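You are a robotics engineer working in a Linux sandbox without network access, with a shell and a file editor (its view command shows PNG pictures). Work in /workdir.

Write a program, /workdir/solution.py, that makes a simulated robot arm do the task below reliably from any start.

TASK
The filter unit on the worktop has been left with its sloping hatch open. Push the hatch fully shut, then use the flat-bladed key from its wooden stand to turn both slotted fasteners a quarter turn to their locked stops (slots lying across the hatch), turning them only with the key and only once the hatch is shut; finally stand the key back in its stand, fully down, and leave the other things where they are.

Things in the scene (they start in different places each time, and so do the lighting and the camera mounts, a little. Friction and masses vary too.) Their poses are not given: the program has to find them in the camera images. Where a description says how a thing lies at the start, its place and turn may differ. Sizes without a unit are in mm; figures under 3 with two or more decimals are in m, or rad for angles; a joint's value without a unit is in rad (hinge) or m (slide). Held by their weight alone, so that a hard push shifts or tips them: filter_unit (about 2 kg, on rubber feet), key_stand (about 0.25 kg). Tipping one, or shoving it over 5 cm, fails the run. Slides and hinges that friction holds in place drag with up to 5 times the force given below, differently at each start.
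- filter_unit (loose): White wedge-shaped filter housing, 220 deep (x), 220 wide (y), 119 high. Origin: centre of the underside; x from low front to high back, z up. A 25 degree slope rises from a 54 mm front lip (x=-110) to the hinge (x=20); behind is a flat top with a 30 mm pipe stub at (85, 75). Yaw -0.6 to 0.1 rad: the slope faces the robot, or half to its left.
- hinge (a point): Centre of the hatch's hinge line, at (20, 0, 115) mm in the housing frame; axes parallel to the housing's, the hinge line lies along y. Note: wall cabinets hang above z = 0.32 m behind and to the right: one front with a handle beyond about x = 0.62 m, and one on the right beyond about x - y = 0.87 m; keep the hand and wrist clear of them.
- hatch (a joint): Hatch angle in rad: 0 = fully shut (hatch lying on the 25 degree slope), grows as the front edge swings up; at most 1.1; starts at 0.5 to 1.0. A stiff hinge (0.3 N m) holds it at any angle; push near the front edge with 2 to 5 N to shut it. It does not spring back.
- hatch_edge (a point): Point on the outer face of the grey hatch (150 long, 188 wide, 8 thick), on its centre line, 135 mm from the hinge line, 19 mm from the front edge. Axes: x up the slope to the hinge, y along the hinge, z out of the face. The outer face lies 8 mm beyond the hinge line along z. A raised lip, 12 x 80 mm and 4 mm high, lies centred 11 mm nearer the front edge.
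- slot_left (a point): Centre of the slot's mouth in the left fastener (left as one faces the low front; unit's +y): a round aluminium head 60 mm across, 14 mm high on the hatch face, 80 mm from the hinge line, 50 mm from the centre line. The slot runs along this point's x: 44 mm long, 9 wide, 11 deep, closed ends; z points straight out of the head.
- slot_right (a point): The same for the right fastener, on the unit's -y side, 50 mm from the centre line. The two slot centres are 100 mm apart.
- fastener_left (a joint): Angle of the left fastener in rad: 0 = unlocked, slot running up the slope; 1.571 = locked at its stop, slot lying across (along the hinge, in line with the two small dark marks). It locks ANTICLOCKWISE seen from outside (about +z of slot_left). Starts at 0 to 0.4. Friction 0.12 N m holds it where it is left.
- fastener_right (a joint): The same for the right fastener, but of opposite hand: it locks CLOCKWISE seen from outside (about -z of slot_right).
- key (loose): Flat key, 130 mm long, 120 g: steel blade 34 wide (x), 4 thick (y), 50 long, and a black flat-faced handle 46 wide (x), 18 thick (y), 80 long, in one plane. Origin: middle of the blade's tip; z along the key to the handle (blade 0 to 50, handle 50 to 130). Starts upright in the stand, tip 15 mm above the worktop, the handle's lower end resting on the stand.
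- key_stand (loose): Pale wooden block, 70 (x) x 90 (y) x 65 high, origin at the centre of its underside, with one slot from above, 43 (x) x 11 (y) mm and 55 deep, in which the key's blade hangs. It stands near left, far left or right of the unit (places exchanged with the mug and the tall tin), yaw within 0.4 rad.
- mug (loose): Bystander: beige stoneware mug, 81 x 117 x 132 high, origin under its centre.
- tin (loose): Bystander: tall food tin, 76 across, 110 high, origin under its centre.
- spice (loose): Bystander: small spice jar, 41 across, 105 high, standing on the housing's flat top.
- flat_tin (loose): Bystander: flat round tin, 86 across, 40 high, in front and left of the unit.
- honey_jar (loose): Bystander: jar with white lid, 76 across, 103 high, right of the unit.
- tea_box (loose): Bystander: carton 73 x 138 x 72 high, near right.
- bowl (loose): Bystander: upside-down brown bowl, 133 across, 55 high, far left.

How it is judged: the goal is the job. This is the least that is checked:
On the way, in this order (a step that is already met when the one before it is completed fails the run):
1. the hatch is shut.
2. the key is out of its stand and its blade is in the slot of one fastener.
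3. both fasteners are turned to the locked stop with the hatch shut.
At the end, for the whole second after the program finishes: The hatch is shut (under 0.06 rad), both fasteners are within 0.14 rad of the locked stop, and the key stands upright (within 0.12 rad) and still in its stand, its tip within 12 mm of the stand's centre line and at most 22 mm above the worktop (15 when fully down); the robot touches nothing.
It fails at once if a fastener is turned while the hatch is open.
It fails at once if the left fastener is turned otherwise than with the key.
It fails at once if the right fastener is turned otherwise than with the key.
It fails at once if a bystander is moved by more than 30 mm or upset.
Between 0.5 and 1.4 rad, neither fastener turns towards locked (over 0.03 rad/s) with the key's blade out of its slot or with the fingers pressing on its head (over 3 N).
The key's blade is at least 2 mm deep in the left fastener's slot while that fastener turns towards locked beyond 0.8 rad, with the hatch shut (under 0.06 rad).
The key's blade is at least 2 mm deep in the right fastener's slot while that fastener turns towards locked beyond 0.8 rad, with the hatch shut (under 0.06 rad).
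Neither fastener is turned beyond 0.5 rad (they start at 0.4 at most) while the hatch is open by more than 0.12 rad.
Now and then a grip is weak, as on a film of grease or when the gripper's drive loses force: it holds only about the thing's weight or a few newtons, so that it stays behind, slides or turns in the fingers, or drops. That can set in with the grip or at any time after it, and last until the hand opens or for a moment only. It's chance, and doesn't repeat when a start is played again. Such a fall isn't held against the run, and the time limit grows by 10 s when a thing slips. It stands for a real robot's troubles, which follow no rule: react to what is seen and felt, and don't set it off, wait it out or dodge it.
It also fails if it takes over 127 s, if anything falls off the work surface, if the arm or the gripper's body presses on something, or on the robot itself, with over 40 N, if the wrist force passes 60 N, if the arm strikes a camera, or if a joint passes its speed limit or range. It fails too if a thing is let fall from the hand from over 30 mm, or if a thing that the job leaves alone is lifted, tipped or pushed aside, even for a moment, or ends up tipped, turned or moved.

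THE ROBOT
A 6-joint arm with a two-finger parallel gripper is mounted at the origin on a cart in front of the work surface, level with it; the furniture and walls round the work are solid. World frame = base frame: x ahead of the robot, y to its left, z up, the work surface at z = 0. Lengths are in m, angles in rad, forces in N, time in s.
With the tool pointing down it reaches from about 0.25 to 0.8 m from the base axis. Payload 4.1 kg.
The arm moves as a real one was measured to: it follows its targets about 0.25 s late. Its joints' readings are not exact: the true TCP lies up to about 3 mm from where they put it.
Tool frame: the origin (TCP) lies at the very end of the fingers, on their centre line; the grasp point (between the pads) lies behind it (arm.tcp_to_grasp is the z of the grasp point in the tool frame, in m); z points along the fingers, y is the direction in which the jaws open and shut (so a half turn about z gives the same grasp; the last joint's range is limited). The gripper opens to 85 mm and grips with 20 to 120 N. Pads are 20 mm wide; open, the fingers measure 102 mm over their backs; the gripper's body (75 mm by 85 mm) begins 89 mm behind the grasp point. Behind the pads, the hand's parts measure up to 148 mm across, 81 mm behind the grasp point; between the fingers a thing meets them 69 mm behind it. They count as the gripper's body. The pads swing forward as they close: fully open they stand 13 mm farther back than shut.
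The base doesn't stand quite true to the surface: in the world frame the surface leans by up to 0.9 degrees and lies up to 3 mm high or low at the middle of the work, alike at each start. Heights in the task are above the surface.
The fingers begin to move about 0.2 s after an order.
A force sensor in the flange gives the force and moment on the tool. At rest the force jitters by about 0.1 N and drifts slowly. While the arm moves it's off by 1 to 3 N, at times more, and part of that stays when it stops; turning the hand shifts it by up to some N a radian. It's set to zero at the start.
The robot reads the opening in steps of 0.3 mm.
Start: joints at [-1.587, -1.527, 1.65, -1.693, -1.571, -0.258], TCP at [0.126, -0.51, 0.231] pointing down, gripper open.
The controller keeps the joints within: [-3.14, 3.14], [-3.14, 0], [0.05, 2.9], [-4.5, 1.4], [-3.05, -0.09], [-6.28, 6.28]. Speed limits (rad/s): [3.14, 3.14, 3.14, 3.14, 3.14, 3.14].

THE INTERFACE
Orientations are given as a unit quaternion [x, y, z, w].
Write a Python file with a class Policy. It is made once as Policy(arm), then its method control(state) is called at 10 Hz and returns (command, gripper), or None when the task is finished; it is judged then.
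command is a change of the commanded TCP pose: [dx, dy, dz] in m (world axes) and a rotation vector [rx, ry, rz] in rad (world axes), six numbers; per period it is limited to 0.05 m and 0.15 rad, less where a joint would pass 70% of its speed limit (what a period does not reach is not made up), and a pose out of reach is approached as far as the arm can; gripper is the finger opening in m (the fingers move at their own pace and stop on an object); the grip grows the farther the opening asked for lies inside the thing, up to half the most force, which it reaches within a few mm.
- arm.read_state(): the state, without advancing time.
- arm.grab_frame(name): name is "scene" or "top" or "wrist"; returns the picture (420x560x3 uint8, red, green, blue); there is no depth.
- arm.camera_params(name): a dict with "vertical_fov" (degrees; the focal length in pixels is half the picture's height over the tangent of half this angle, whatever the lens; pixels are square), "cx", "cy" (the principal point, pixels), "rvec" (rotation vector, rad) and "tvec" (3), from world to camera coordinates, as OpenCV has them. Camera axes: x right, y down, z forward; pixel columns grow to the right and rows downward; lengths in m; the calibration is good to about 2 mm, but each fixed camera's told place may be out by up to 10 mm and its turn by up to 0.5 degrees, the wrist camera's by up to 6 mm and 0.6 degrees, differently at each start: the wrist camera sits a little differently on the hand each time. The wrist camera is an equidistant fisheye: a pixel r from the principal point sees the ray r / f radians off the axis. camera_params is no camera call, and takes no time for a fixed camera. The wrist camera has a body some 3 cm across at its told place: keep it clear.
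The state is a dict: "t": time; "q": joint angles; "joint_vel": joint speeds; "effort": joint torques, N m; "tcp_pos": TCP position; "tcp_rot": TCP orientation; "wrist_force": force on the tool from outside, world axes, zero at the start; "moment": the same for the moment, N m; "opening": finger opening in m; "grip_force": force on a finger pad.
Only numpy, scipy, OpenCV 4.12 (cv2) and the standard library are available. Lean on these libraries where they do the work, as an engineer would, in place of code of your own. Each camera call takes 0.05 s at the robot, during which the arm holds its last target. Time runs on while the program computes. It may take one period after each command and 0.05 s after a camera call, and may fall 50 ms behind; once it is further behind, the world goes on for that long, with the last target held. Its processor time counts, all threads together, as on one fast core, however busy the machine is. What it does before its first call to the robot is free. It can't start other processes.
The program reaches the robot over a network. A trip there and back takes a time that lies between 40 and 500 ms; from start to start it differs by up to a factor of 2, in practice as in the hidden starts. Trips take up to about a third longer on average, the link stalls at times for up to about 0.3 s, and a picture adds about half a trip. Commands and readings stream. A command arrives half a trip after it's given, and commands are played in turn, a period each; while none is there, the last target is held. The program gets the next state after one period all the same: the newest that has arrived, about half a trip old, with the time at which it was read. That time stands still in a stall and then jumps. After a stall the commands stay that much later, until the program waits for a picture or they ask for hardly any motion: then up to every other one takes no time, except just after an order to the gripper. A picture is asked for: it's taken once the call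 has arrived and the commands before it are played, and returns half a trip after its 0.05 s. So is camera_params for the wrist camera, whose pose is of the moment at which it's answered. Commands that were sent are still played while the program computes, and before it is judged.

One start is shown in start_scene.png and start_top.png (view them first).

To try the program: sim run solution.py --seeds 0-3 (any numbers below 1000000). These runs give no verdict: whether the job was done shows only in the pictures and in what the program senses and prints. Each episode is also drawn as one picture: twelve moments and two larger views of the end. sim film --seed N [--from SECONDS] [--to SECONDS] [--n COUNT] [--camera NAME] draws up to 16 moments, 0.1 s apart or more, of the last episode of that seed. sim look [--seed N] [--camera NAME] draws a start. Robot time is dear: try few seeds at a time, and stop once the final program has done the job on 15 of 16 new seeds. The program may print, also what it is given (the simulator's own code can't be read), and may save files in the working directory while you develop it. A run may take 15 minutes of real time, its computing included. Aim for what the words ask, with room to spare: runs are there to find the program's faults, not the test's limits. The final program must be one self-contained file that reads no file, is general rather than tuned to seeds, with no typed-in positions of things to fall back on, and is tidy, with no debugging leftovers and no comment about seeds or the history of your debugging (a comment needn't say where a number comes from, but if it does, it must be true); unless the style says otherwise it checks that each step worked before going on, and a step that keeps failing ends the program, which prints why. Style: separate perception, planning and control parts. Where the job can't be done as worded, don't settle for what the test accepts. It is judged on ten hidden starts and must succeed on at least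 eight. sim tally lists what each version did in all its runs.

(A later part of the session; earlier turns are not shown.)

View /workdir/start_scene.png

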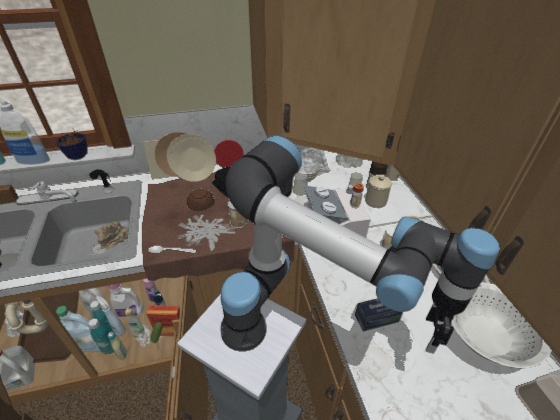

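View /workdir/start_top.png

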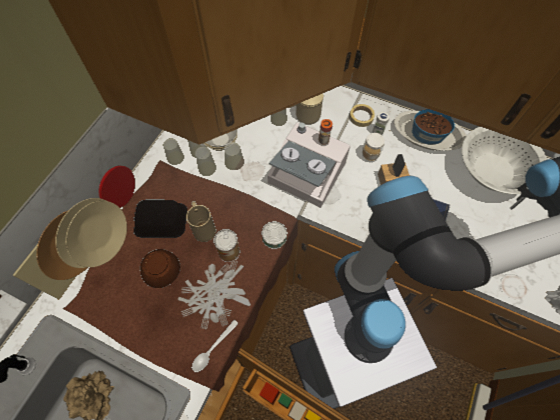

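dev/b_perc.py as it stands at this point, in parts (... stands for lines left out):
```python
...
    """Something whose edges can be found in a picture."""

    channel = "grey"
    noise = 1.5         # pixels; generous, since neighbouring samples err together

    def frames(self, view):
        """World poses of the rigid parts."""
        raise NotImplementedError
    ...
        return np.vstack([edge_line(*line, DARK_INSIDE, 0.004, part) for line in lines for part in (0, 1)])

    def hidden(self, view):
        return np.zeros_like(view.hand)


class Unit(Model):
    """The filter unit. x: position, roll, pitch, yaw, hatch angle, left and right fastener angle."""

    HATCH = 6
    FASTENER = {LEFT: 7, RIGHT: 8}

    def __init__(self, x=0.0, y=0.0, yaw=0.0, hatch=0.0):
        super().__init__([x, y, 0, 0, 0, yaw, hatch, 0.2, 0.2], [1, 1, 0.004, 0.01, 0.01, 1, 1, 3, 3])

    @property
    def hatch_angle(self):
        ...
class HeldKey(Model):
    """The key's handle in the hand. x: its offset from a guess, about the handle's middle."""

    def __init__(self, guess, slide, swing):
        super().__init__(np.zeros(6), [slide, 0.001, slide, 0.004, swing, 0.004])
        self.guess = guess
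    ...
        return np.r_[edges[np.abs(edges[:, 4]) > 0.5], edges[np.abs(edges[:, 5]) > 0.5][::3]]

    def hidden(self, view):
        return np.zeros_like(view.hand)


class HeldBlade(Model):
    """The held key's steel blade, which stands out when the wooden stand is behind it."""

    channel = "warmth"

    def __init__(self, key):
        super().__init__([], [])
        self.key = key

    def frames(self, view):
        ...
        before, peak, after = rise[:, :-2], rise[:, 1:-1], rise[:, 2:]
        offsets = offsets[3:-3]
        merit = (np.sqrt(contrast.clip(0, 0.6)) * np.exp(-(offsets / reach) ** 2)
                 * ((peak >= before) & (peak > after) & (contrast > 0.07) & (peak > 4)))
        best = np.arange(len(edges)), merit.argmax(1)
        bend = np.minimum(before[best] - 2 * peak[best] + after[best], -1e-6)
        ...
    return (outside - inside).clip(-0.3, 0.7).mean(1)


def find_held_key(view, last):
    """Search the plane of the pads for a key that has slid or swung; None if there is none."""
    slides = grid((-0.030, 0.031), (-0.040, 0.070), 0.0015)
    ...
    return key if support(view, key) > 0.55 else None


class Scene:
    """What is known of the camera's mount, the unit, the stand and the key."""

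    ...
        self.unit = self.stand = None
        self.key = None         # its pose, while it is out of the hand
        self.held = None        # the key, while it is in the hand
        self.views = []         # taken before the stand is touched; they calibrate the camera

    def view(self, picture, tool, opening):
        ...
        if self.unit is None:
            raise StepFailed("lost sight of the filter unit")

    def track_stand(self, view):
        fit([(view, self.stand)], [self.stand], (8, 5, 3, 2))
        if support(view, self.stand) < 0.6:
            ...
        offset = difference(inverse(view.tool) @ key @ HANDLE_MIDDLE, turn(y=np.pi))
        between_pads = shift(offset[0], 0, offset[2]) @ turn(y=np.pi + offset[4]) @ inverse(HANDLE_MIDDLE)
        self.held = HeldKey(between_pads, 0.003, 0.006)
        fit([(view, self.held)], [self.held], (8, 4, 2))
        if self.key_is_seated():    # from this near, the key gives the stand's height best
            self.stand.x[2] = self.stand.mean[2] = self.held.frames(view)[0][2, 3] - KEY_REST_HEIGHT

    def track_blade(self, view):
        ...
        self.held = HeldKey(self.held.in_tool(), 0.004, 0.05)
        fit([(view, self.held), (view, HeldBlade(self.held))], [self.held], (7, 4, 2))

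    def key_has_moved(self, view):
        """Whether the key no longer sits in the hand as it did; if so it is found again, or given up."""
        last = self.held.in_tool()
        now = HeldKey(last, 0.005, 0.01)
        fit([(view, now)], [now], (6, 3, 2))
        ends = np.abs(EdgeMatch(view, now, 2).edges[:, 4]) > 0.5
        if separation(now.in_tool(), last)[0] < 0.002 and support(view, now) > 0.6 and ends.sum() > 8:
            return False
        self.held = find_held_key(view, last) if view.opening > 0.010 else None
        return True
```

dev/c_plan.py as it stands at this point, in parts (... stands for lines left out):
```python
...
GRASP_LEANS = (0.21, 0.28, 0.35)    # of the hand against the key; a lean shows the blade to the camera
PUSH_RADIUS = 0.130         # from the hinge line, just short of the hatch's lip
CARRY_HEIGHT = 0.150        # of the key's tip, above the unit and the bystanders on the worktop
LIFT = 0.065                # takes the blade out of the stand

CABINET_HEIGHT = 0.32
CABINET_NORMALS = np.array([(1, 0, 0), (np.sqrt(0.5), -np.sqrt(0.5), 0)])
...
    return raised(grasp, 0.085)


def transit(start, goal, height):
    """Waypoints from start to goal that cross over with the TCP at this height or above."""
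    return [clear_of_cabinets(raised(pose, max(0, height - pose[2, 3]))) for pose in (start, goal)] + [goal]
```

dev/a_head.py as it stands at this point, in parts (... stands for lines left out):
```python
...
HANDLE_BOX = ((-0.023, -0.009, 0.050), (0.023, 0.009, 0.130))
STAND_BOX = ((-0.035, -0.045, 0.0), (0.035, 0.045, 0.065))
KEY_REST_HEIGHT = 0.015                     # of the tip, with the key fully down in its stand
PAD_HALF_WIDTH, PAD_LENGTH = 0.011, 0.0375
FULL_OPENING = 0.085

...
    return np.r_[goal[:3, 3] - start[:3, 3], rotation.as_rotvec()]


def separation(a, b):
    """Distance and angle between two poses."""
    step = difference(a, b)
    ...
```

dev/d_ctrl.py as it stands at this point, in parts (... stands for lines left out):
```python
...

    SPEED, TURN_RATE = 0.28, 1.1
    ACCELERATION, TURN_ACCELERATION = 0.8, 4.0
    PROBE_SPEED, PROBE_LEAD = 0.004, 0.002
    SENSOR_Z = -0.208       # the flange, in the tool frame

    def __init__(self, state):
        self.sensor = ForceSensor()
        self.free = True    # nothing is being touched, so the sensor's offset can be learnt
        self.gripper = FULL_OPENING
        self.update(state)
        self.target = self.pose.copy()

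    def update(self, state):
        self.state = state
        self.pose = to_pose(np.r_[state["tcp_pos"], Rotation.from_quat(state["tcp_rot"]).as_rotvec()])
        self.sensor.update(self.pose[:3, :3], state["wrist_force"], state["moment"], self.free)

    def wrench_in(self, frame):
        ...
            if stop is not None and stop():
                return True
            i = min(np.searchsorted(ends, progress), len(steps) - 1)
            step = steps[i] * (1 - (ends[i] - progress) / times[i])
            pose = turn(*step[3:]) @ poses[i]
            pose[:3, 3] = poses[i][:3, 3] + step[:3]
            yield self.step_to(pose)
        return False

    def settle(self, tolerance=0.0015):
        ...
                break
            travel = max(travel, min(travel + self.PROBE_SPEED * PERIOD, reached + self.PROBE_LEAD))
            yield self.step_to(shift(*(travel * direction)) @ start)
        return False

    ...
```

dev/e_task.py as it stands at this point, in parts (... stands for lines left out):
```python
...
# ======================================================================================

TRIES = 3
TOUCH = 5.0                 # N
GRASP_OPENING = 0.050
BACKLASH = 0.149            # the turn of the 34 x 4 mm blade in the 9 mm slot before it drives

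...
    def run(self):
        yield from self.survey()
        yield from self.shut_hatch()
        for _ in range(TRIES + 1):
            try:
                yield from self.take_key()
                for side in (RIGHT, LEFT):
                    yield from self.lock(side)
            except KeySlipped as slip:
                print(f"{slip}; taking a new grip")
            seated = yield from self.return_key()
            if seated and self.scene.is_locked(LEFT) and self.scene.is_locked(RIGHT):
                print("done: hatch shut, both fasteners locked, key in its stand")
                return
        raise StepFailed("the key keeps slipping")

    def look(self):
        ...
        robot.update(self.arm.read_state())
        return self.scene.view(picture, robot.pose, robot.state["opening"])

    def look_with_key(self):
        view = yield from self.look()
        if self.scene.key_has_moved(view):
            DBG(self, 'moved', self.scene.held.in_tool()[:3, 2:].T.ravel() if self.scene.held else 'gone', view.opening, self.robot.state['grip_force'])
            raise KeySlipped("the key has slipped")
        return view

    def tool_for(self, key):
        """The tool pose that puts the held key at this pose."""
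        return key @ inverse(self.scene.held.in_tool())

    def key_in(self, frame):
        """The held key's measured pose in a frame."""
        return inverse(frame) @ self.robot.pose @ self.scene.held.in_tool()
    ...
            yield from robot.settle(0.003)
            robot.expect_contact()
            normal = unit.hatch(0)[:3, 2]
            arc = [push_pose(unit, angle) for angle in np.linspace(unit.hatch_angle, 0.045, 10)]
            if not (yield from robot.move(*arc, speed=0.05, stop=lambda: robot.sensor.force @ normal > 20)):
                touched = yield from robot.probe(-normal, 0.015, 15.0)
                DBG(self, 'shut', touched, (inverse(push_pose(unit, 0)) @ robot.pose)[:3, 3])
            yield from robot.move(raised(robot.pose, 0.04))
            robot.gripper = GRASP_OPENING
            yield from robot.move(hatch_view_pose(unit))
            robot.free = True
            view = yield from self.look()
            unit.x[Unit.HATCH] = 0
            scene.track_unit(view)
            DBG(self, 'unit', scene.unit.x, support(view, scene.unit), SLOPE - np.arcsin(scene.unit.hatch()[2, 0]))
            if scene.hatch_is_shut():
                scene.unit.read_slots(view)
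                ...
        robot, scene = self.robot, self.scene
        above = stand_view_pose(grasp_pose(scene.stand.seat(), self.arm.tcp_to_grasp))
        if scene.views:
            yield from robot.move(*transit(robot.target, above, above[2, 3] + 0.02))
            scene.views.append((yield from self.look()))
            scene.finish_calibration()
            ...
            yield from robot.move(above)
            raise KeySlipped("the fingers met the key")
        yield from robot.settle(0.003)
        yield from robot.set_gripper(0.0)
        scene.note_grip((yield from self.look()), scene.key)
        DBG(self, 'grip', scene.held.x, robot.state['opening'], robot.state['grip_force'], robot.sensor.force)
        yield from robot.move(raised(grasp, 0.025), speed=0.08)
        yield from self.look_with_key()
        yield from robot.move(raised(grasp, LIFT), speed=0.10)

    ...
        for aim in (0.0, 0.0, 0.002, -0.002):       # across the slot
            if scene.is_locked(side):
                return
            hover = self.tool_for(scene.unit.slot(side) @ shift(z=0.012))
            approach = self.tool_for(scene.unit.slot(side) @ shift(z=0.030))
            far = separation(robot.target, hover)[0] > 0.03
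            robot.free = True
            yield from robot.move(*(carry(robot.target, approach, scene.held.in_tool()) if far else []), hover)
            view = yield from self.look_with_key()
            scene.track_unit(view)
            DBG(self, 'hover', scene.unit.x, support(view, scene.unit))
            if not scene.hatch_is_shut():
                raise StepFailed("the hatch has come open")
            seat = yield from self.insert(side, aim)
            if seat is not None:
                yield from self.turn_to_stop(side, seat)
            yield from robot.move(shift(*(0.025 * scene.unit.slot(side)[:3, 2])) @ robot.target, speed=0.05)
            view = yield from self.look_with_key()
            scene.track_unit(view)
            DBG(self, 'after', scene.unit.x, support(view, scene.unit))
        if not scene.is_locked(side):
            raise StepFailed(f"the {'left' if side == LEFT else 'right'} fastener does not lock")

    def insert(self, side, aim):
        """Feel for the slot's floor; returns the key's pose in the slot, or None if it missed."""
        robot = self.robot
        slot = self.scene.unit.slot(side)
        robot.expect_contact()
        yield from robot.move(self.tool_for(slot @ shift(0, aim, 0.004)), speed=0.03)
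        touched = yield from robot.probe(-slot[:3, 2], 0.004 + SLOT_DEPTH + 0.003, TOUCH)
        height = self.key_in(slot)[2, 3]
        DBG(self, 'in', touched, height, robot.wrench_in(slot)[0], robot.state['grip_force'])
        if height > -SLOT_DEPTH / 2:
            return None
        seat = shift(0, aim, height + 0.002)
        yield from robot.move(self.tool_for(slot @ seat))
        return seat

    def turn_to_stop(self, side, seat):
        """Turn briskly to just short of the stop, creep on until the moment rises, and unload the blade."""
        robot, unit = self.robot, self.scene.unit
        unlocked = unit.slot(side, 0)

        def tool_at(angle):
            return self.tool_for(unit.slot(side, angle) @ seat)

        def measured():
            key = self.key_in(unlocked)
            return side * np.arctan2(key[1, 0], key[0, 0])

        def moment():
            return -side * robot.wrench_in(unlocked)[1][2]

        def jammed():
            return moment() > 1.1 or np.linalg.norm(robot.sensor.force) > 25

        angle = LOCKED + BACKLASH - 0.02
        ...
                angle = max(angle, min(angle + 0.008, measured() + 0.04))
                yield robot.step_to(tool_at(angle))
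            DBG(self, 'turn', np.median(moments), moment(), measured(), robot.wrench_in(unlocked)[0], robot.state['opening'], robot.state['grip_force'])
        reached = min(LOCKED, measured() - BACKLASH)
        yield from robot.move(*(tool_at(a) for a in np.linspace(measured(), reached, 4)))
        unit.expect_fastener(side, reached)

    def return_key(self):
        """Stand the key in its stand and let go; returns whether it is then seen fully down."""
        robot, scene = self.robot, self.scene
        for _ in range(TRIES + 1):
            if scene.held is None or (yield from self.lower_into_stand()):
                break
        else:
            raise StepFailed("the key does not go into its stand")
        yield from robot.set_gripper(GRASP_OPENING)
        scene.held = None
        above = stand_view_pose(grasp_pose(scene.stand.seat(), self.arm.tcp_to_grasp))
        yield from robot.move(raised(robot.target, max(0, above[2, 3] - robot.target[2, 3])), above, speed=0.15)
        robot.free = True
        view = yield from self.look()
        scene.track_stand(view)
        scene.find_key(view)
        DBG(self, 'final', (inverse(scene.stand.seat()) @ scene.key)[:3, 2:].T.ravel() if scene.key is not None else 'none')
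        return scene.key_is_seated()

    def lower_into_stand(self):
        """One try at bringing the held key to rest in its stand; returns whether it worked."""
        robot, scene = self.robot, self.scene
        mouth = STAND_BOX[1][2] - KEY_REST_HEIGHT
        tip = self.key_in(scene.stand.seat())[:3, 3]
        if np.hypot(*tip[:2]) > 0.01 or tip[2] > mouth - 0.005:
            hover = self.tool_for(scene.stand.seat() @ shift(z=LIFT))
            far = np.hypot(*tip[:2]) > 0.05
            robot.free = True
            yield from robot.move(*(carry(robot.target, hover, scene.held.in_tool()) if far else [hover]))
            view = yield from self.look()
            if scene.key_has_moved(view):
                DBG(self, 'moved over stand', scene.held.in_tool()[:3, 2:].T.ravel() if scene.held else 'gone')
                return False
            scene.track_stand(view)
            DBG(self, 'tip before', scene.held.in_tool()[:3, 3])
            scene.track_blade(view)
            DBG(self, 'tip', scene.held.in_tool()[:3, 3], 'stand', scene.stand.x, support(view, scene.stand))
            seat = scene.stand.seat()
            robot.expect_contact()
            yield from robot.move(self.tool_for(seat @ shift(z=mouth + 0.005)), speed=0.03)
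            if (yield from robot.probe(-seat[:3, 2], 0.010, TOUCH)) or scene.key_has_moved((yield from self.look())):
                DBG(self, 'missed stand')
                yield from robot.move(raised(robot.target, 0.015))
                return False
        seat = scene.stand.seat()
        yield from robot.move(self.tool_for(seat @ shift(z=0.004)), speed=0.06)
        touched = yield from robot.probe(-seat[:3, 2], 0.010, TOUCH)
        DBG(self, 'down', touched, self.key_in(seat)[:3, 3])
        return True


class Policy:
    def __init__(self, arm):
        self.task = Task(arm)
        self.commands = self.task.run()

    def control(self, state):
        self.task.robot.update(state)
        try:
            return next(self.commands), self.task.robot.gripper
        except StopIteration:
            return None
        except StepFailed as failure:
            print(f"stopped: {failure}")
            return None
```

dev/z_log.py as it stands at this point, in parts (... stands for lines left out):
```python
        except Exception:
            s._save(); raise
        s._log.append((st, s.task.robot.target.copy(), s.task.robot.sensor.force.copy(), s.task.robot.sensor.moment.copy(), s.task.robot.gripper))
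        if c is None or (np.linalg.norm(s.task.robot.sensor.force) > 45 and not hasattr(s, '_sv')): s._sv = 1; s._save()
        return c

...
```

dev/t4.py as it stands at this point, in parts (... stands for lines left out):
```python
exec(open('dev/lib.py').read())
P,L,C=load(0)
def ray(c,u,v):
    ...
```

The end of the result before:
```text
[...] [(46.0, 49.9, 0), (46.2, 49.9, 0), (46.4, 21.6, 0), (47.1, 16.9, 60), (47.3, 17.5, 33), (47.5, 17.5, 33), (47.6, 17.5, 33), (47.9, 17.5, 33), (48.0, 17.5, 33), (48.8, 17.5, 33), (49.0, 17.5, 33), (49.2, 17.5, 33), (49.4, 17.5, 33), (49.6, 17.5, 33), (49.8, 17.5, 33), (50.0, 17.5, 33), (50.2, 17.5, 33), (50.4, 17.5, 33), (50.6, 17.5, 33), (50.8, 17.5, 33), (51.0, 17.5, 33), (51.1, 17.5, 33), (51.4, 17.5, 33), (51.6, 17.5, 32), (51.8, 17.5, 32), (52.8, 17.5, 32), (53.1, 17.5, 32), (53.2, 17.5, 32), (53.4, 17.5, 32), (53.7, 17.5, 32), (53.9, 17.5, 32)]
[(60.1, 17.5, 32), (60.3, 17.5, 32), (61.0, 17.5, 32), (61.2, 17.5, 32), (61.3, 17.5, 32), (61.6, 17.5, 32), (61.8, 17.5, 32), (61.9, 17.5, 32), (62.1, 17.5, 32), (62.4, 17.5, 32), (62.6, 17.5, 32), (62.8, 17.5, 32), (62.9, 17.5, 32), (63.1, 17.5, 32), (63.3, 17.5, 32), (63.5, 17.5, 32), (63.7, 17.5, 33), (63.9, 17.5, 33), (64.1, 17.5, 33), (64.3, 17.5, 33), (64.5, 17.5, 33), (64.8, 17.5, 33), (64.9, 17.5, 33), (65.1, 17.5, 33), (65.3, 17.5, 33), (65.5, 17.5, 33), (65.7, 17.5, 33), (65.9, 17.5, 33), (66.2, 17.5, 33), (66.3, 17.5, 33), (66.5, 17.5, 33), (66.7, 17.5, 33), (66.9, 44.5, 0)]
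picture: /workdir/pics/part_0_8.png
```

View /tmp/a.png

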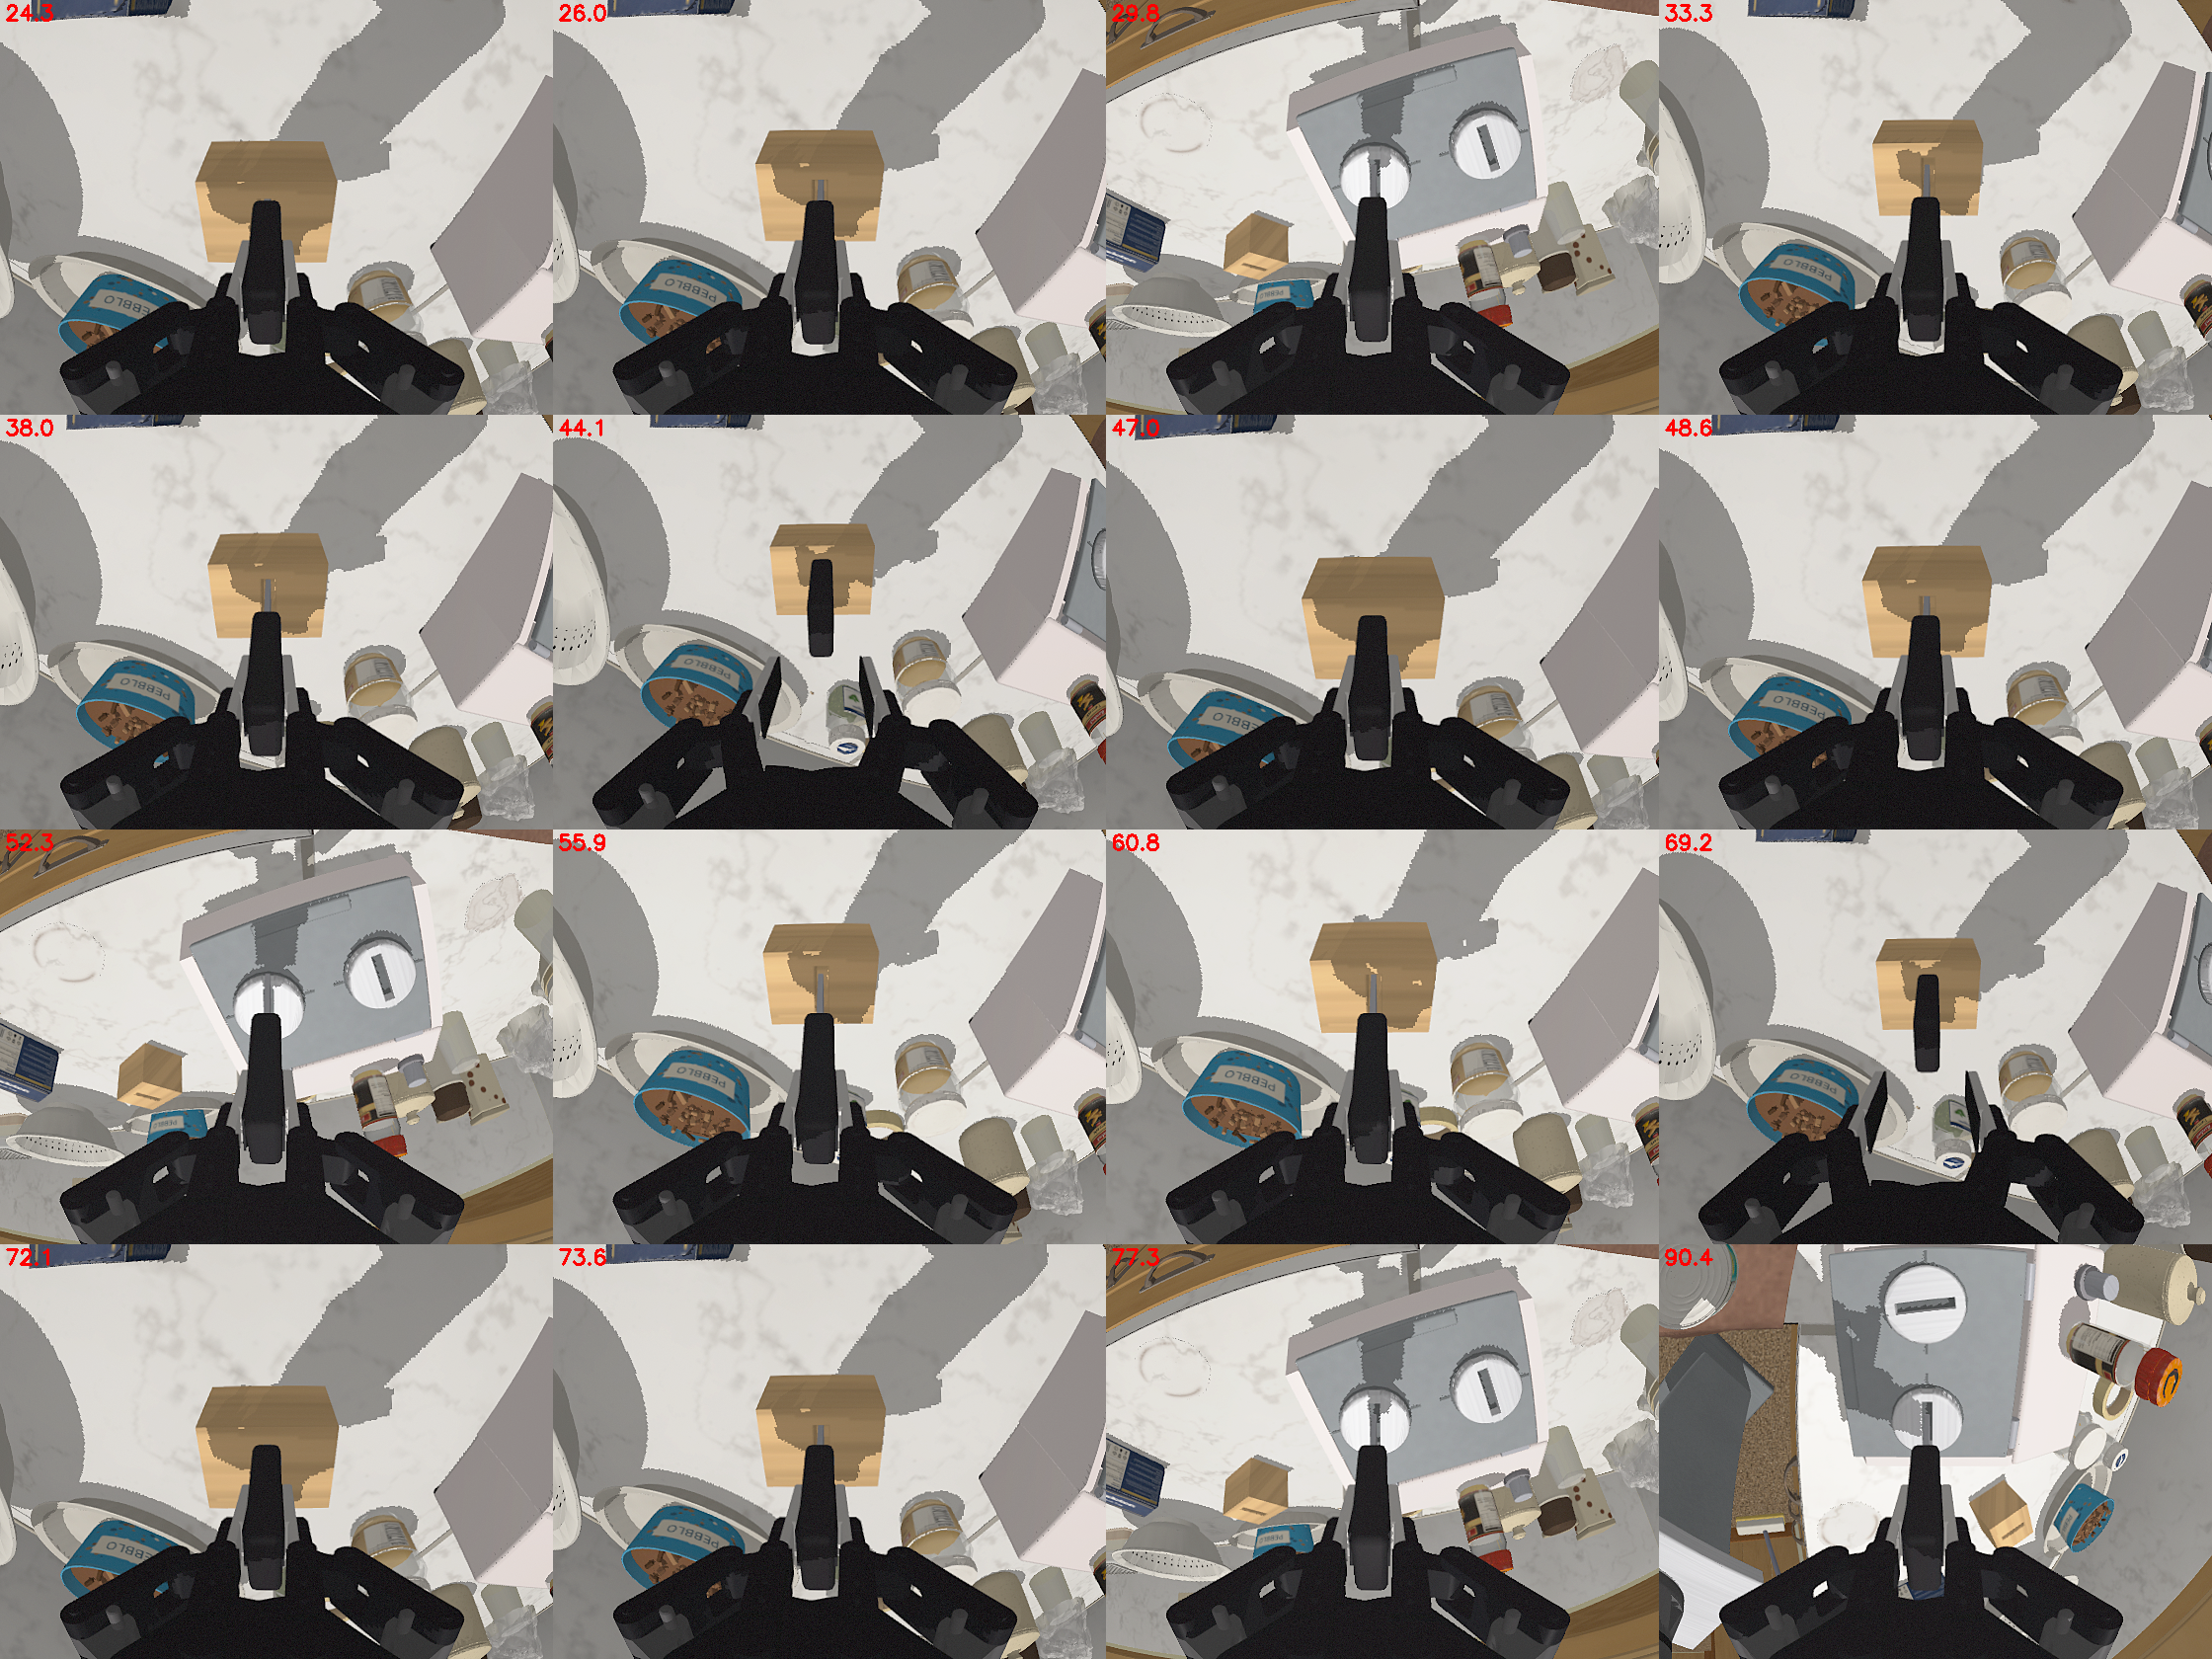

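```bash
cd /workdir; p=$(sim film --seed 8 --from 45.3 --to 75 --n 2 --camera wrist | cut -d' ' -f2); python3 -c "
import cv2;i=cv2.imread('$p');print(i.shape);cv2.imwrite('/tmp/a.png',cv2.resize((255*(i/255)**.6).astype('u1'),None,fx=1.7,fy=1.7))"; sim film --seed 8 --from 45.3 --to 75 --n 2 --camera top
```

View /tmp/a.png

```text
(450, 1200, 3)
picture: /workdir/pics/part_2_8.png
```

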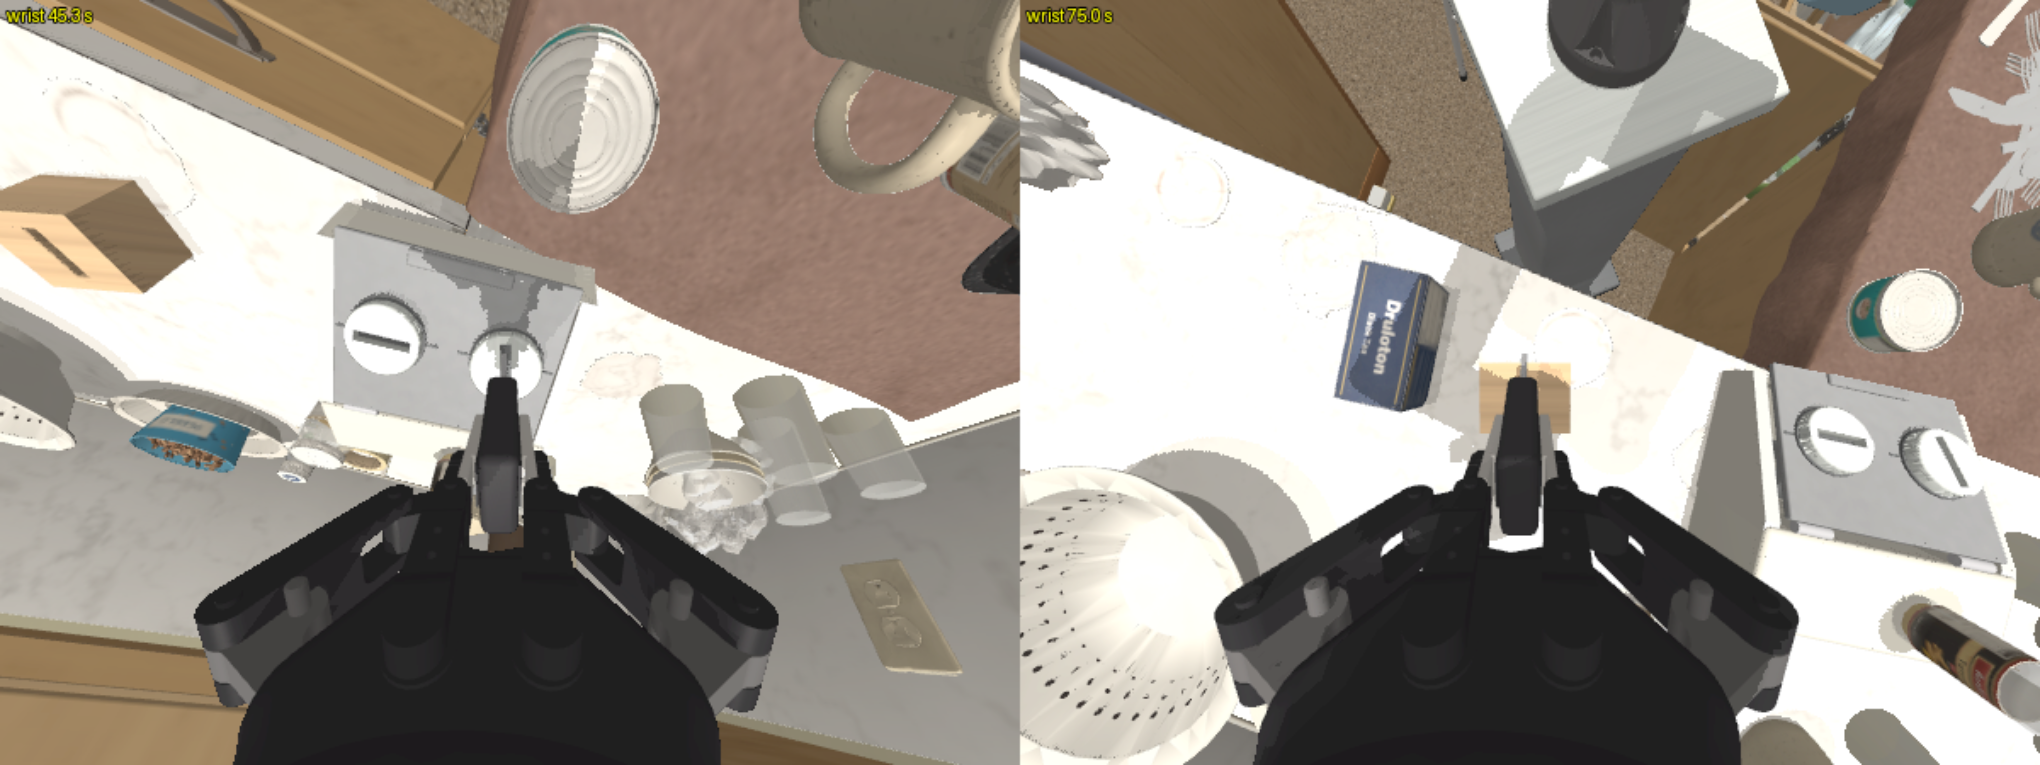

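```bash
cd /workdir; python3 - <<'E'
def sub(s,a,b):
    assert a in s,a
    return s.replace(a,b)
def between(s,a,b,new):
    i=s.index(a);j=s.index(b,i) if b else len(s)
    return s[:i]+new+s[j:]
s=open('dev/b_perc.py').read()
s=sub(s,"err together\n","err together\n    least_step = 4      # grey levels across an edge\n")
s=sub(s,"(peak > 4)","(peak > model.least_step)")
s=sub(s,"    def __init__(self, guess, slide, swing):","    least_step = 20\n\n    def __init__(self, guess, slide, swing):")
s=sub(s,'''        return np.zeros_like(view.hand)


class HeldBlade''','''        return np.zeros_like(view.hand)

    def is_seen(self, view, both_ends):
        """Whether the picture shows the handle here. Its far end may be lost against something dark."""
        match = EdgeMatch(view, self, 3)
        edges = match.edges[np.abs(match.errors()) < 1.3]
        on_end, near_blade = np.abs(edges[:, 4]) > 0.5, edges[:, 2] < HANDLE_MIDDLE[2, 3]
        return (np.sum(~on_end) >= 12 and np.sum(on_end & near_blade) >= 3
                and (np.sum(on_end & ~near_blade) >= 2 or not both_ends))


class HeldBlade''')
s=between(s,"def find_held_key","class Scene",'''def find_held_key(view, gripped):
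    """Search the plane of the pads for a key that has slid or swung; None if there is none."""
    slides = np.insert(grid((-0.024, 0.040), (-0.030, 0.062), 0.0015), 1, 0, axis=1)
    guesses = []
    for swing in np.arange(-0.78, 0.8, 0.06):
        swung = gripped @ HANDLE_MIDDLE @ turn(y=swing) @ inverse(HANDLE_MIDDLE)
        scores = darkness_scores(view, HeldKey(swung, 1, 1), slides @ view.tool[:3, :3].T)
        guesses.append((scores.max(), shift(*slides[scores.argmax()]) @ swung))
    guesses.sort(key=lambda guess: -guess[0])
    keys = [HeldKey(pose, 0.01, 0.1) for pose in [gripped] + [guess[1] for guess in guesses[:6]]]
    for key in keys:
        fit([(view, key)], [key], (4, 3, 2))

    def merit(key):
        match = EdgeMatch(view, key, 2)
        distance, angle = separation(key.in_tool(), gripped)
        return np.exp(-match.errors() ** 2).sum() / match.expected - distance - 0.1 * angle

    best = max(keys, key=merit)
    return best if best.is_seen(view, both_ends=False) else None


''')
s=between(s,"    def key_has_moved",None,'''    def key_has_moved(self, view, suspected):
        """Whether the key no longer sits in the hand as it did; if so it is found again, or given up."""
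        if view.opening > 0.010 and self.held.is_seen(view, both_ends=suspected):
            return False
        self.held = find_held_key(view, self.gripped) if view.opening > 0.010 else None
        self.tip_doubt = 0.008
        return True

    def key_rests_on_unit(self, tool):
        tip = (inverse(self.unit.slot(LEFT, 0)) @ tool @ self.held.in_tool())[:3, 3]
        return abs(tip[0]) < 0.08 and -0.15 < tip[1] < 0.05 and tip[2] < self.tip_doubt


''')
s=sub(s,"[self.held], (8, 4, 2))\n","[self.held], (8, 4, 2))\n        self.gripped, self.tip_doubt = self.held.in_tool(), 0.003\n")
s=sub(s,"        self.views = []         #","        self.gripped = None     # its pose in the hand when the fingers closed\n        self.tip_doubt = None   # how far off the height of its tip may be\n        self.views = []         #")
s=sub(s,"    def track_stand(",'''    def check_fastener(self, view, side, expected):
        """Read a fastener's angle after a turn: near the expected one, unless another fits better."""
        self.unit.expect_fastener(side, expected)
        self.track_unit(view)
        near_expected, share = self.unit.x.copy(), support(view, self.unit)
        self.unit.read_slots(view, [side])
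        fit([(view, self.unit)], [self.unit], (3, 2))
        if support(view, self.unit) <= share:
            self.unit.x = near_expected

    def track_stand(''')
open('dev/b_perc.py','w').write(s)

s=open('dev/c_plan.py').read()
s=between(s,"def transit",None,'''def transit(start, goal, unit, lowest=(0, 0, 0), height=CARRY_HEIGHT):
    """Waypoints from start to goal that carry the tool's lowest point across at a height.

    Things stand on the unit's flat top, so the way leads round its front corners.
    """
    ends = [clear_of_cabinets(raised(pose, max(0, height - transform(pose, lowest)[2]))) for pose in (start, goal)]
    a, b = (transform(inverse(unit.body()) @ pose, lowest) for pose in ends)
    detour = []
    for y in (DETOUR_CORNER[1], -DETOUR_CORNER[1]):
        if (a[1] - y) * (b[1] - y) < 0:
            share = (y - a[1]) / (b[1] - a[1])
            excess = max(0, a[0] + share * (b[0] - a[0]) - DETOUR_CORNER[0])
            detour.append(shift(*(-excess * unit.body()[:3, 0])) @ interpolate(*ends, share))
    return [ends[0], *detour, ends[1], goal]


''')
s=sub(s,"LIFT = 0.065                # takes the blade out of the stand\n","LIFT = 0.070                # takes the blade out of the stand\nHOVER = 0.025               # of the key's tip over a slot, while a picture is taken\nDETOUR_CORNER = (-0.045, 0.160)     # in the unit's frame\n")
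open('dev/c_plan.py','w').write(s)

s=open('dev/a_head.py').read()
s=sub(s,"def separation",'''def interpolate(start, goal, share):
    step = share * difference(goal, start)
    pose = turn(*step[3:]) @ start
    pose[:3, 3] = start[:3, 3] + step[:3]
    return pose


def separation''')
open('dev/a_head.py','w').write(s)

s=open('dev/d_ctrl.py').read()
s=between(s,"            step = steps[i] *","        return False","            yield self.step_to(interpolate(poses[i], poses[i + 1], 1 - (ends[i] - progress) / times[i]))\n")
s=between(s,"    def probe",None,'''    def probe(self, direction, distance, lead):
        """Creep along a direction until something is touched; returns whether it was.

        The arm is stiff and its readings come late, so the target never runs more than lead
        ahead of the measured position: that bounds the force however slow the link is.
        """
        start, travel = self.target, 0.0
        for _ in range(30 + int(distance / 0.0001)):
            reached = (self.pose[:3, 3] - start[:3, 3]) @ direction
            if -self.sensor.force @ direction > self.TOUCH:
                yield self.step_to(shift(*(reached * direction)) @ start)
                return True
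            if reached > distance - 0.0007:
                break
            travel = max(travel, min(travel + self.PROBE_SPEED * PERIOD, reached + lead, distance))
            yield self.step_to(shift(*(travel * direction)) @ start)
        return False

    def open_hand(self, opening):
        self.gripper = opening
        for _ in range(20):
            yield np.zeros(6)
            if self.state["opening"] > opening - 0.01:
                break

    def close_hand(self):
        self.gripper = 0.0
        yield from self.hold(5)
        for _ in range(10):
            if self.state["grip_force"] > 5:
                break
            yield np.zeros(6)

    def grip_is_weak(self):
        return self.state["grip_force"] < self.FIRM_GRIP


''')
s=sub(s,"    PROBE_SPEED, PROBE_LEAD = 0.004, 0.002\n","    PROBE_SPEED = 0.005\n    TOUCH = 5.0             # N\n    FIRM_GRIP = 45.0        # N; a sound grip reads 60\n")
s=sub(s,"        self.gripper = FULL_OPENING\n","        self.gripper = FULL_OPENING\n        self.grip_was_weak = False      # since this was last cleared\n")
s=sub(s,"        self.state = state\n","        self.state = state\n        self.grip_was_weak |= self.grip_is_weak()\n")
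open('dev/d_ctrl.py','w').write(s)

s=open('dev/e_task.py').read()
s=sub(s,"TOUCH = 5.0                 # N\n","FINGER_LEAD, KEY_LEAD = 0.0015, 0.0024      # see Robot.probe; the bare fingers are the stiffer\nINSERT_DEPTH = 0.008\n")
s=sub(s,'taking a new grip")\n','taking a new grip")\n                yield from self.free_key()\n')
s=sub(s,"range(TRIES + 1):\n            try","range(TRIES + 2):\n            try")
s=between(s,"    def look_with_key","    def tool_for",'''    def key_has_moved(self, view):
        suspected, self.robot.grip_was_weak = self.robot.grip_was_weak, False
        moved = self.scene.key_has_moved(view, suspected)
        if moved or suspected: DBG(self, 'moved', moved, suspected, self.scene.held.in_tool()[:3, 2:].T.ravel() if self.scene.held else 'gone', view.opening, self.robot.state['grip_force'])
        return moved

    def look_with_key(self):
        view = yield from self.look()
        if self.key_has_moved(view):
            raise KeySlipped("the key has slipped")
        if self.robot.grip_is_weak():
            raise KeySlipped("the grip has gone weak")
        return view

''')
s=sub(s,"    def key_in(self",'''    def carry_to(self, key):
        """Waypoints that bring the held key to a pose, over the things in between if it is far."""
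        start, goal = self.robot.target, self.tool_for(key)
        tip = self.scene.held.in_tool()[:3, 3]
        if np.linalg.norm((transform(start, tip) - key[:3, 3])[:2]) < 0.04:
            return [goal]
        return transit(start, goal, self.scene.unit, tip)

    def key_in(self''')
s=between(s,"                touched = yield from robot.probe(-normal","                DBG(self, 'shut'",'''                yield from robot.settle(0.004)
                robot.expect_contact()      # from here on, the hinge's drag is discounted
                yield from robot.probe(-normal, 0.012, FINGER_LEAD)
''').replace("'shut', touched,","'shut', robot.sensor.force,").replace("unit.hatch_angle, 0.045, 10","unit.hatch_angle, 0.035, 10")
s=sub(s,"transit(robot.target, above, above[2, 3] + 0.02)","transit(robot.target, above, scene.unit, height=above[2, 3] + 0.02)")
s=between(s,"        yield from robot.set_gripper(0.0)","        DBG(self, 'grip'",'''        for _ in range(TRIES + 1):
            yield from robot.close_hand()
            view = yield from self.look()
            if not robot.grip_is_weak() and view.opening > 0.010:
                break
            print("no firm grip on the key; gripping again")
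            yield from robot.open_hand(GRASP_OPENING)
        else:
            raise StepFailed("cannot grip the key firmly")
        robot.grip_was_weak = False
        scene.note_grip(view, scene.key)
''')
s=between(s,"            hover = self.tool_for(scene.unit.slot","            view = yield",'''            robot.free = True
            hover = scene.unit.slot(side) @ shift(z=HOVER)
            while (yield from robot.move(*self.carry_to(hover), stop=lambda: robot.grip_was_weak)):
                yield from self.look_with_key()
''')
s=between(s,"            if seat is not None:","            DBG(self, 'after'",'''            angle = scene.unit.fastener_angle(side) if seat is None else (yield from self.turn_to_stop(side, seat))
            yield from self.withdraw()
            view = yield from self.look()
            scene.check_fastener(view, side, angle)
            self.check_grip(view)
''')
s=sub(s,'''    def look_with_key(self):
        view = yield from self.look()
''','''    def check_grip(self, view):
''').replace('gone weak")\n        return view\n','gone weak")\n')
s=s.replace("view = yield from self.look_with_key()\n","view = yield from self.look()\n            self.check_grip(view)\n").replace("yield from self.look_with_key()","self.check_grip((yield from self.look()))")
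s=between(s,"    def insert","    def turn_to_stop",'''    def insert(self, side, aim):
        """Ease the blade into the slot; returns the key's pose in the slot, or None if it missed."""
        robot, doubt = self.robot, self.scene.tip_doubt
        slot = self.scene.unit.slot(side)
        robot.expect_contact()
        yield from robot.move(self.tool_for(slot @ shift(0, aim, doubt)), speed=0.05)
        depth = INSERT_DEPTH
        if (yield from robot.probe(-slot[:3, 2], doubt + depth, KEY_LEAD)):
            depth = -self.key_in(slot)[2, 3] - 0.002
            DBG(self, 'touched', depth, robot.wrench_in(slot)[0], robot.state['grip_force'])
            if depth < doubt:
                return None
            yield from robot.move(self.tool_for(slot @ shift(0, aim, -depth)))      # off the slot's floor
            yield from robot.hold(10)
        return shift(0, aim, -depth)

    def withdraw(self):
        yield from self.robot.move(shift(*(0.025 * self.scene.unit.hatch()[:3, 2])) @ self.robot.target, speed=0.05)

    def free_key(self):
        """A key that has slid down onto the unit is gripped anew where it rests, and lifted off."""
        robot, scene = self.robot, self.scene
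        if scene.held is None or not scene.key_rests_on_unit(robot.pose):
            return
        if robot.grip_is_weak():
            robot.gripper = robot.state["opening"] + 0.010      # briefly, before the key can topple
            yield from robot.hold(2)
            yield from robot.close_hand()
        yield from self.withdraw()
        self.key_has_moved((yield from self.look()))

''')
s=sub(s,"reached = min(LOCKED, measured() - BACKLASH)","reached = np.clip(measured() - BACKLASH, unit.fastener_angle(side), LOCKED)")
s=sub(s,"        unit.expect_fastener(side, reached)\n","        return reached\n")
s=sub(s,"np.linalg.norm(robot.sensor.force) > 25","np.linalg.norm(robot.sensor.force) > 25 or robot.state[\"opening\"] > 0.021")
s=s.replace("robot.set_gripper(GRASP_OPENING)","robot.open_hand(GRASP_OPENING)")
s=between(s,"    def lower_into_stand","class Policy",'''    def lower_into_stand(self):
        """One try at bringing the held key to rest in its stand; returns whether it worked."""
        robot, scene = self.robot, self.scene
        tip = self.key_in(scene.stand.seat())[:3, 3]
        inside = np.hypot(*tip[:2]) < 0.015 and tip[2] < STAND_MOUTH - 0.010
        if not inside and not (yield from self.enter_stand()):
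            return False
        seat = scene.stand.seat()
        yield from robot.move(self.tool_for(seat @ shift(z=scene.tip_doubt)), speed=0.06)
        yield from robot.probe(-seat[:3, 2], 2 * scene.tip_doubt + 0.002, KEY_LEAD)
        DBG(self, 'down', robot.sensor.force, self.key_in(seat)[:3, 3])
        return True

    def enter_stand(self):
        """Line the blade up over the stand and ease its tip in; returns whether it went in."""
        robot, scene = self.robot, self.scene
        robot.free = True
        hover = scene.stand.seat() @ shift(z=LIFT)
        if (yield from robot.move(*self.carry_to(hover), stop=lambda: robot.grip_was_weak)):
            # The key may hang lower by now: go on gently and look from higher up.
            yield from robot.move(*self.carry_to(raised(hover, 0.02)), speed=0.15, turn_rate=0.7)
        view = yield from self.look()
        if self.key_has_moved(view):
            if scene.held is None:
                return False
            key = self.key_in(hover)
            if abs(key[0, 3]) > 0.008 or key[2, 2] < np.cos(0.1):
                return False
        scene.track_stand(view)
        scene.track_blade(view)
        DBG(self, 'tip', scene.held.in_tool()[:3, 3], scene.held.x, 'stand', scene.stand.x, support(view, scene.stand))
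        seat = scene.stand.seat()
        robot.expect_contact()
        yield from robot.move(self.tool_for(seat @ shift(z=STAND_MOUTH + scene.tip_doubt)), speed=0.04)
        blocked = yield from robot.probe(-seat[:3, 2], 2 * scene.tip_doubt + 0.002, KEY_LEAD)
        # A weak grip gives way without any force to feel, so the picture has a say too.
        if blocked or scene.key_has_moved((yield from self.look()), suspected=False):
            DBG(self, 'missed stand', blocked)
            yield from robot.move(raised(robot.target, 0.02))
            return False
        return True


''')
open('dev/e_task.py','w').write(s)
s=open('dev/a_head.py').read()
s=sub(s,"PAD_HALF_WIDTH,","STAND_MOUTH = STAND_BOX[1][2] - KEY_REST_HEIGHT     # above the resting tip\nPAD_HALF_WIDTH,")
open('dev/a_head.py','w').write(s)
s=open('dev/z_log.py').read()
s=sub(s,"(np.linalg.norm(s.task.robot.sensor.force) > 45 and","((st['t'] > 124 or np.linalg.norm(s.task.robot.sensor.force) > 45) and")
s=sub(s,"        return c\n","        if c is None: print('  . peaks', [(round(s._log[i][0]['t']), round(F[i])) for F in [np.array([np.linalg.norm(l[2]) for l in s._log])] for i in range(len(F)) if F[i] > 9 and i == max(0, i-10) + F[max(0, i-10):i+10].argmax()], 'q', np.min([l[0]['q'] for l in s._log], 0).round(1), np.max([l[0]['q'] for l in s._log], 0).round(1))\n        return c\n")
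open('dev/z_log.py','w').write(s)
E
cat > dev/t5.py <<'E'
exec(open('dev/lib.py').read())
def scene_at(p,cam):
    sc=Scene(cam);cam.x=p['snap']['camera']['x']
    for k,c in (('unit',Unit),('stand',Stand),('held',lambda:HeldKey(None,1,1))):
        if k in p['snap']:
            o=c();vars(o).update({a:b.copy() for a,b in p['snap'][k].items()});setattr(sc,k,o)
    return sc,sc.view(p['im'],T(p['st']),p['st']['opening'])
if __name__=='__main__':
  for s in sys.argv[1:]:
    P,L,C=load(s)
    for p in P:
        if 'held' not in p['snap']: continue
        sc,v=scene_at(p,C['wrist']);g=sc.held.in_tool();t=time.process_time()
        f=find_held_key(v,shift(-.003,0,-.015)@g@HANDLE_MIDDLE@turn(y=.2)@inverse(HANDLE_MIDDLE));t=time.process_time()-t
        m=EdgeMatch(v,sc.held,3);e=m.edges[abs(m.errors())<1.3];on=abs(e[:,4])>.5
        a=sc.unit.x[7:].copy();sc.unit.read_slots(v)
        print(s,round(p['st']['t']),sc.held.is_seen(v,False),(~on).sum(),(on&(e[:,2]<.09)).sum(),(on&(e[:,2]>.09)).sum(),f and (difference(inverse(g)@f.in_tool(),np.eye(4))[[0,2,4]]*1e3).round(1),round(t,2),a,sc.unit.x[7:] if np.linalg.norm(v.tool[:2,3]-sc.unit.x[:2])<.16 else '')
E
OMP_NUM_THREADS=1 python3 dev/t5.py 1 5 9 10 11
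```

```text
1 24 True 15 6 6 [  1.5  -0.1 -14.3] 0.4 [0.293 0.157] 
1 27 True 15 6 6 [  1.6   0.3 -18.2] 0.4 [0.293 0.157] [0.23 0.02]
1 40 True 15 6 6 [  1.3  -0.2 -11.6] 0.39 [0.291 1.571] [0.2  1.46]
1 43 True 15 6 6 [  1.3  -0.2 -12.1] 0.38 [0.292 1.576] [0.23 1.49]
1 55 True 15 5 6 [  3.8   3.7 -78.3] 0.38 [1.571 1.571] [1.43 1.52]
1 59 True 15 6 6 [  1.5  -0.1 -14.5] 0.39 [1.573 1.573] 
1 63 True 14 6 6 [  1.    0.5 -16.8] 0.39 [1.573 1.573] 
5 27 True 25 6 6 [  1.6   0.5 -22.9] 0.38 [0.156 0.163] 
5 31 True 24 6 6 [  1.7   0.8 -24.7] 0.37 [0.156 0.163] [0.02 0.11]
5 45 True 25 6 6 [  1.7   0.6 -21.9] 0.38 [0.156 1.571] [0.05 1.55]
5 49 True 25 6 2 [  1.8   0.2 -23.2] 0.38 [0.156 1.576] [0.02 1.43]
5 64 True 25 6 6 [  1.5   0.6 -21.3] 0.4 [1.571 1.573] [1.55 1.49]
5 67 True 25 6 6 [  1.5   0.6 -21.6] 0.38 [1.547 1.56 ] 
5 73 True 23 6 6 [  1.2   1.3 -27.9] 0.38 [1.547 1.56 ] 
9 28 True 23 6 6 [  2.2   1.5 -40.2] 0.39 [0.052 0.279] 
9 32 True 23 6 6 [  2.4   1.5 -42.4] 0.39 [0.052 0.279] [-0.07  0.29]
9 46 True 23 6 6 [  1.9   1.3 -34.3] 0.41 [0.053 1.571] [-0.01  1.4 ]
9 50 True 23 6 6 [  2.2   1.5 -40.8] 0.42 [0.055 1.57 ] [-0.01  1.49]
9 65 True 23 5 6 [  2.1   1.1 -34.9] 0.38 [1.571 1.574] [1.43 1.49]
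9 68 True 23 6 6 [  2.2   1.5 -40.5] 0.38 [1.581 1.567] 
9 75 True 22 6 6 [  2.4   1.9 -45.8] 0.39 [1.581 1.567] 
10 26 True 17 6 6 [  4.2   3.2 -93.1] 0.42 [0.106 0.332] 
10 30 False 20 0 0 [ -0.6   0.9 -36.5] 0.42 [0.106 0.332] [0.02 0.35]
10 33 True 24 6 6 [ 0.5 -0.2 -6.1] 0.43 [0.106 0.332] 
10 38 True 22 6 6 [  4.1   1.7 -70.4] 0.41 [0.106 0.332] 
10 49 True 17 6 6 [  4.1   3.  -90.2] 0.39 [0.106 0.332] 
10 52 False 10 0 0 [-16.   -1.3  67.8] 0.42 [0.106 0.332] [-0.01  0.2 ]
10 56 True 23 6 6 [  0.9   0.1 -12.3] 0.41 [0.106 0.332] 
10 61 True 21 6 6 [  5.6   0.9 -83.4] 0.41 [0.106 0.332] 
10 74 True 18 6 6 [  3.8   2.3 -76.7] 0.38 [0.106 0.332] 
10 77 True 18 6 6 [  4.4   2.3 -81.8] 0.37 [0.106 0.332] [-0.01  0.35]
10 90 True 18 6 0 [   8.     0.4 -116.3] 0.38 [0.105 1.571] [-0.01  1.52]
10 94 True 18 6 6 [  3.7   1.9 -69.2] 0.39 [0.106 1.602] [0.02 1.52]
10 107 True 18 6 6 [  4.3   2.3 -80.3] 0.39 [1.571 1.575] [1.46 1.49]
10 110 True 18 6 6 [  3.9   2.3 -77.7] 0.39 [1.567 1.574] 
10 115 True 20 6 6 [  3.9   2.4 -79.4] 0.4 [1.567 1.574] 
11 27 True 25 6 6 [  1.5   0.9 -26.3] 0.33 [0.111 0.19 ] 
11 30 True 25 6 6 [  1.3   1.  -24.3] 0.37 [0.111 0.19 ] [0.02 0.02]
11 44 True 24 6 6 [  1.7   1.4 -34.5] 0.38 [0.11  1.571] [-0.01  1.43]
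11 47 True 25 6 4 [  1.6   0.9 -27.5] 0.39 [0.108 1.546] [-0.04  1.46]
11 61 True 25 6 6 [  1.6   0.5 -24.2] 0.37 [1.571 1.573] [1.37 1.49]
11 64 True 25 6 6 [  1.5   0.8 -25.4] 0.37 [1.567 1.582] 
11 70 True 24 6 6 [  1.6   1.3 -32.5] 0.39 [1.567 1.582]
```

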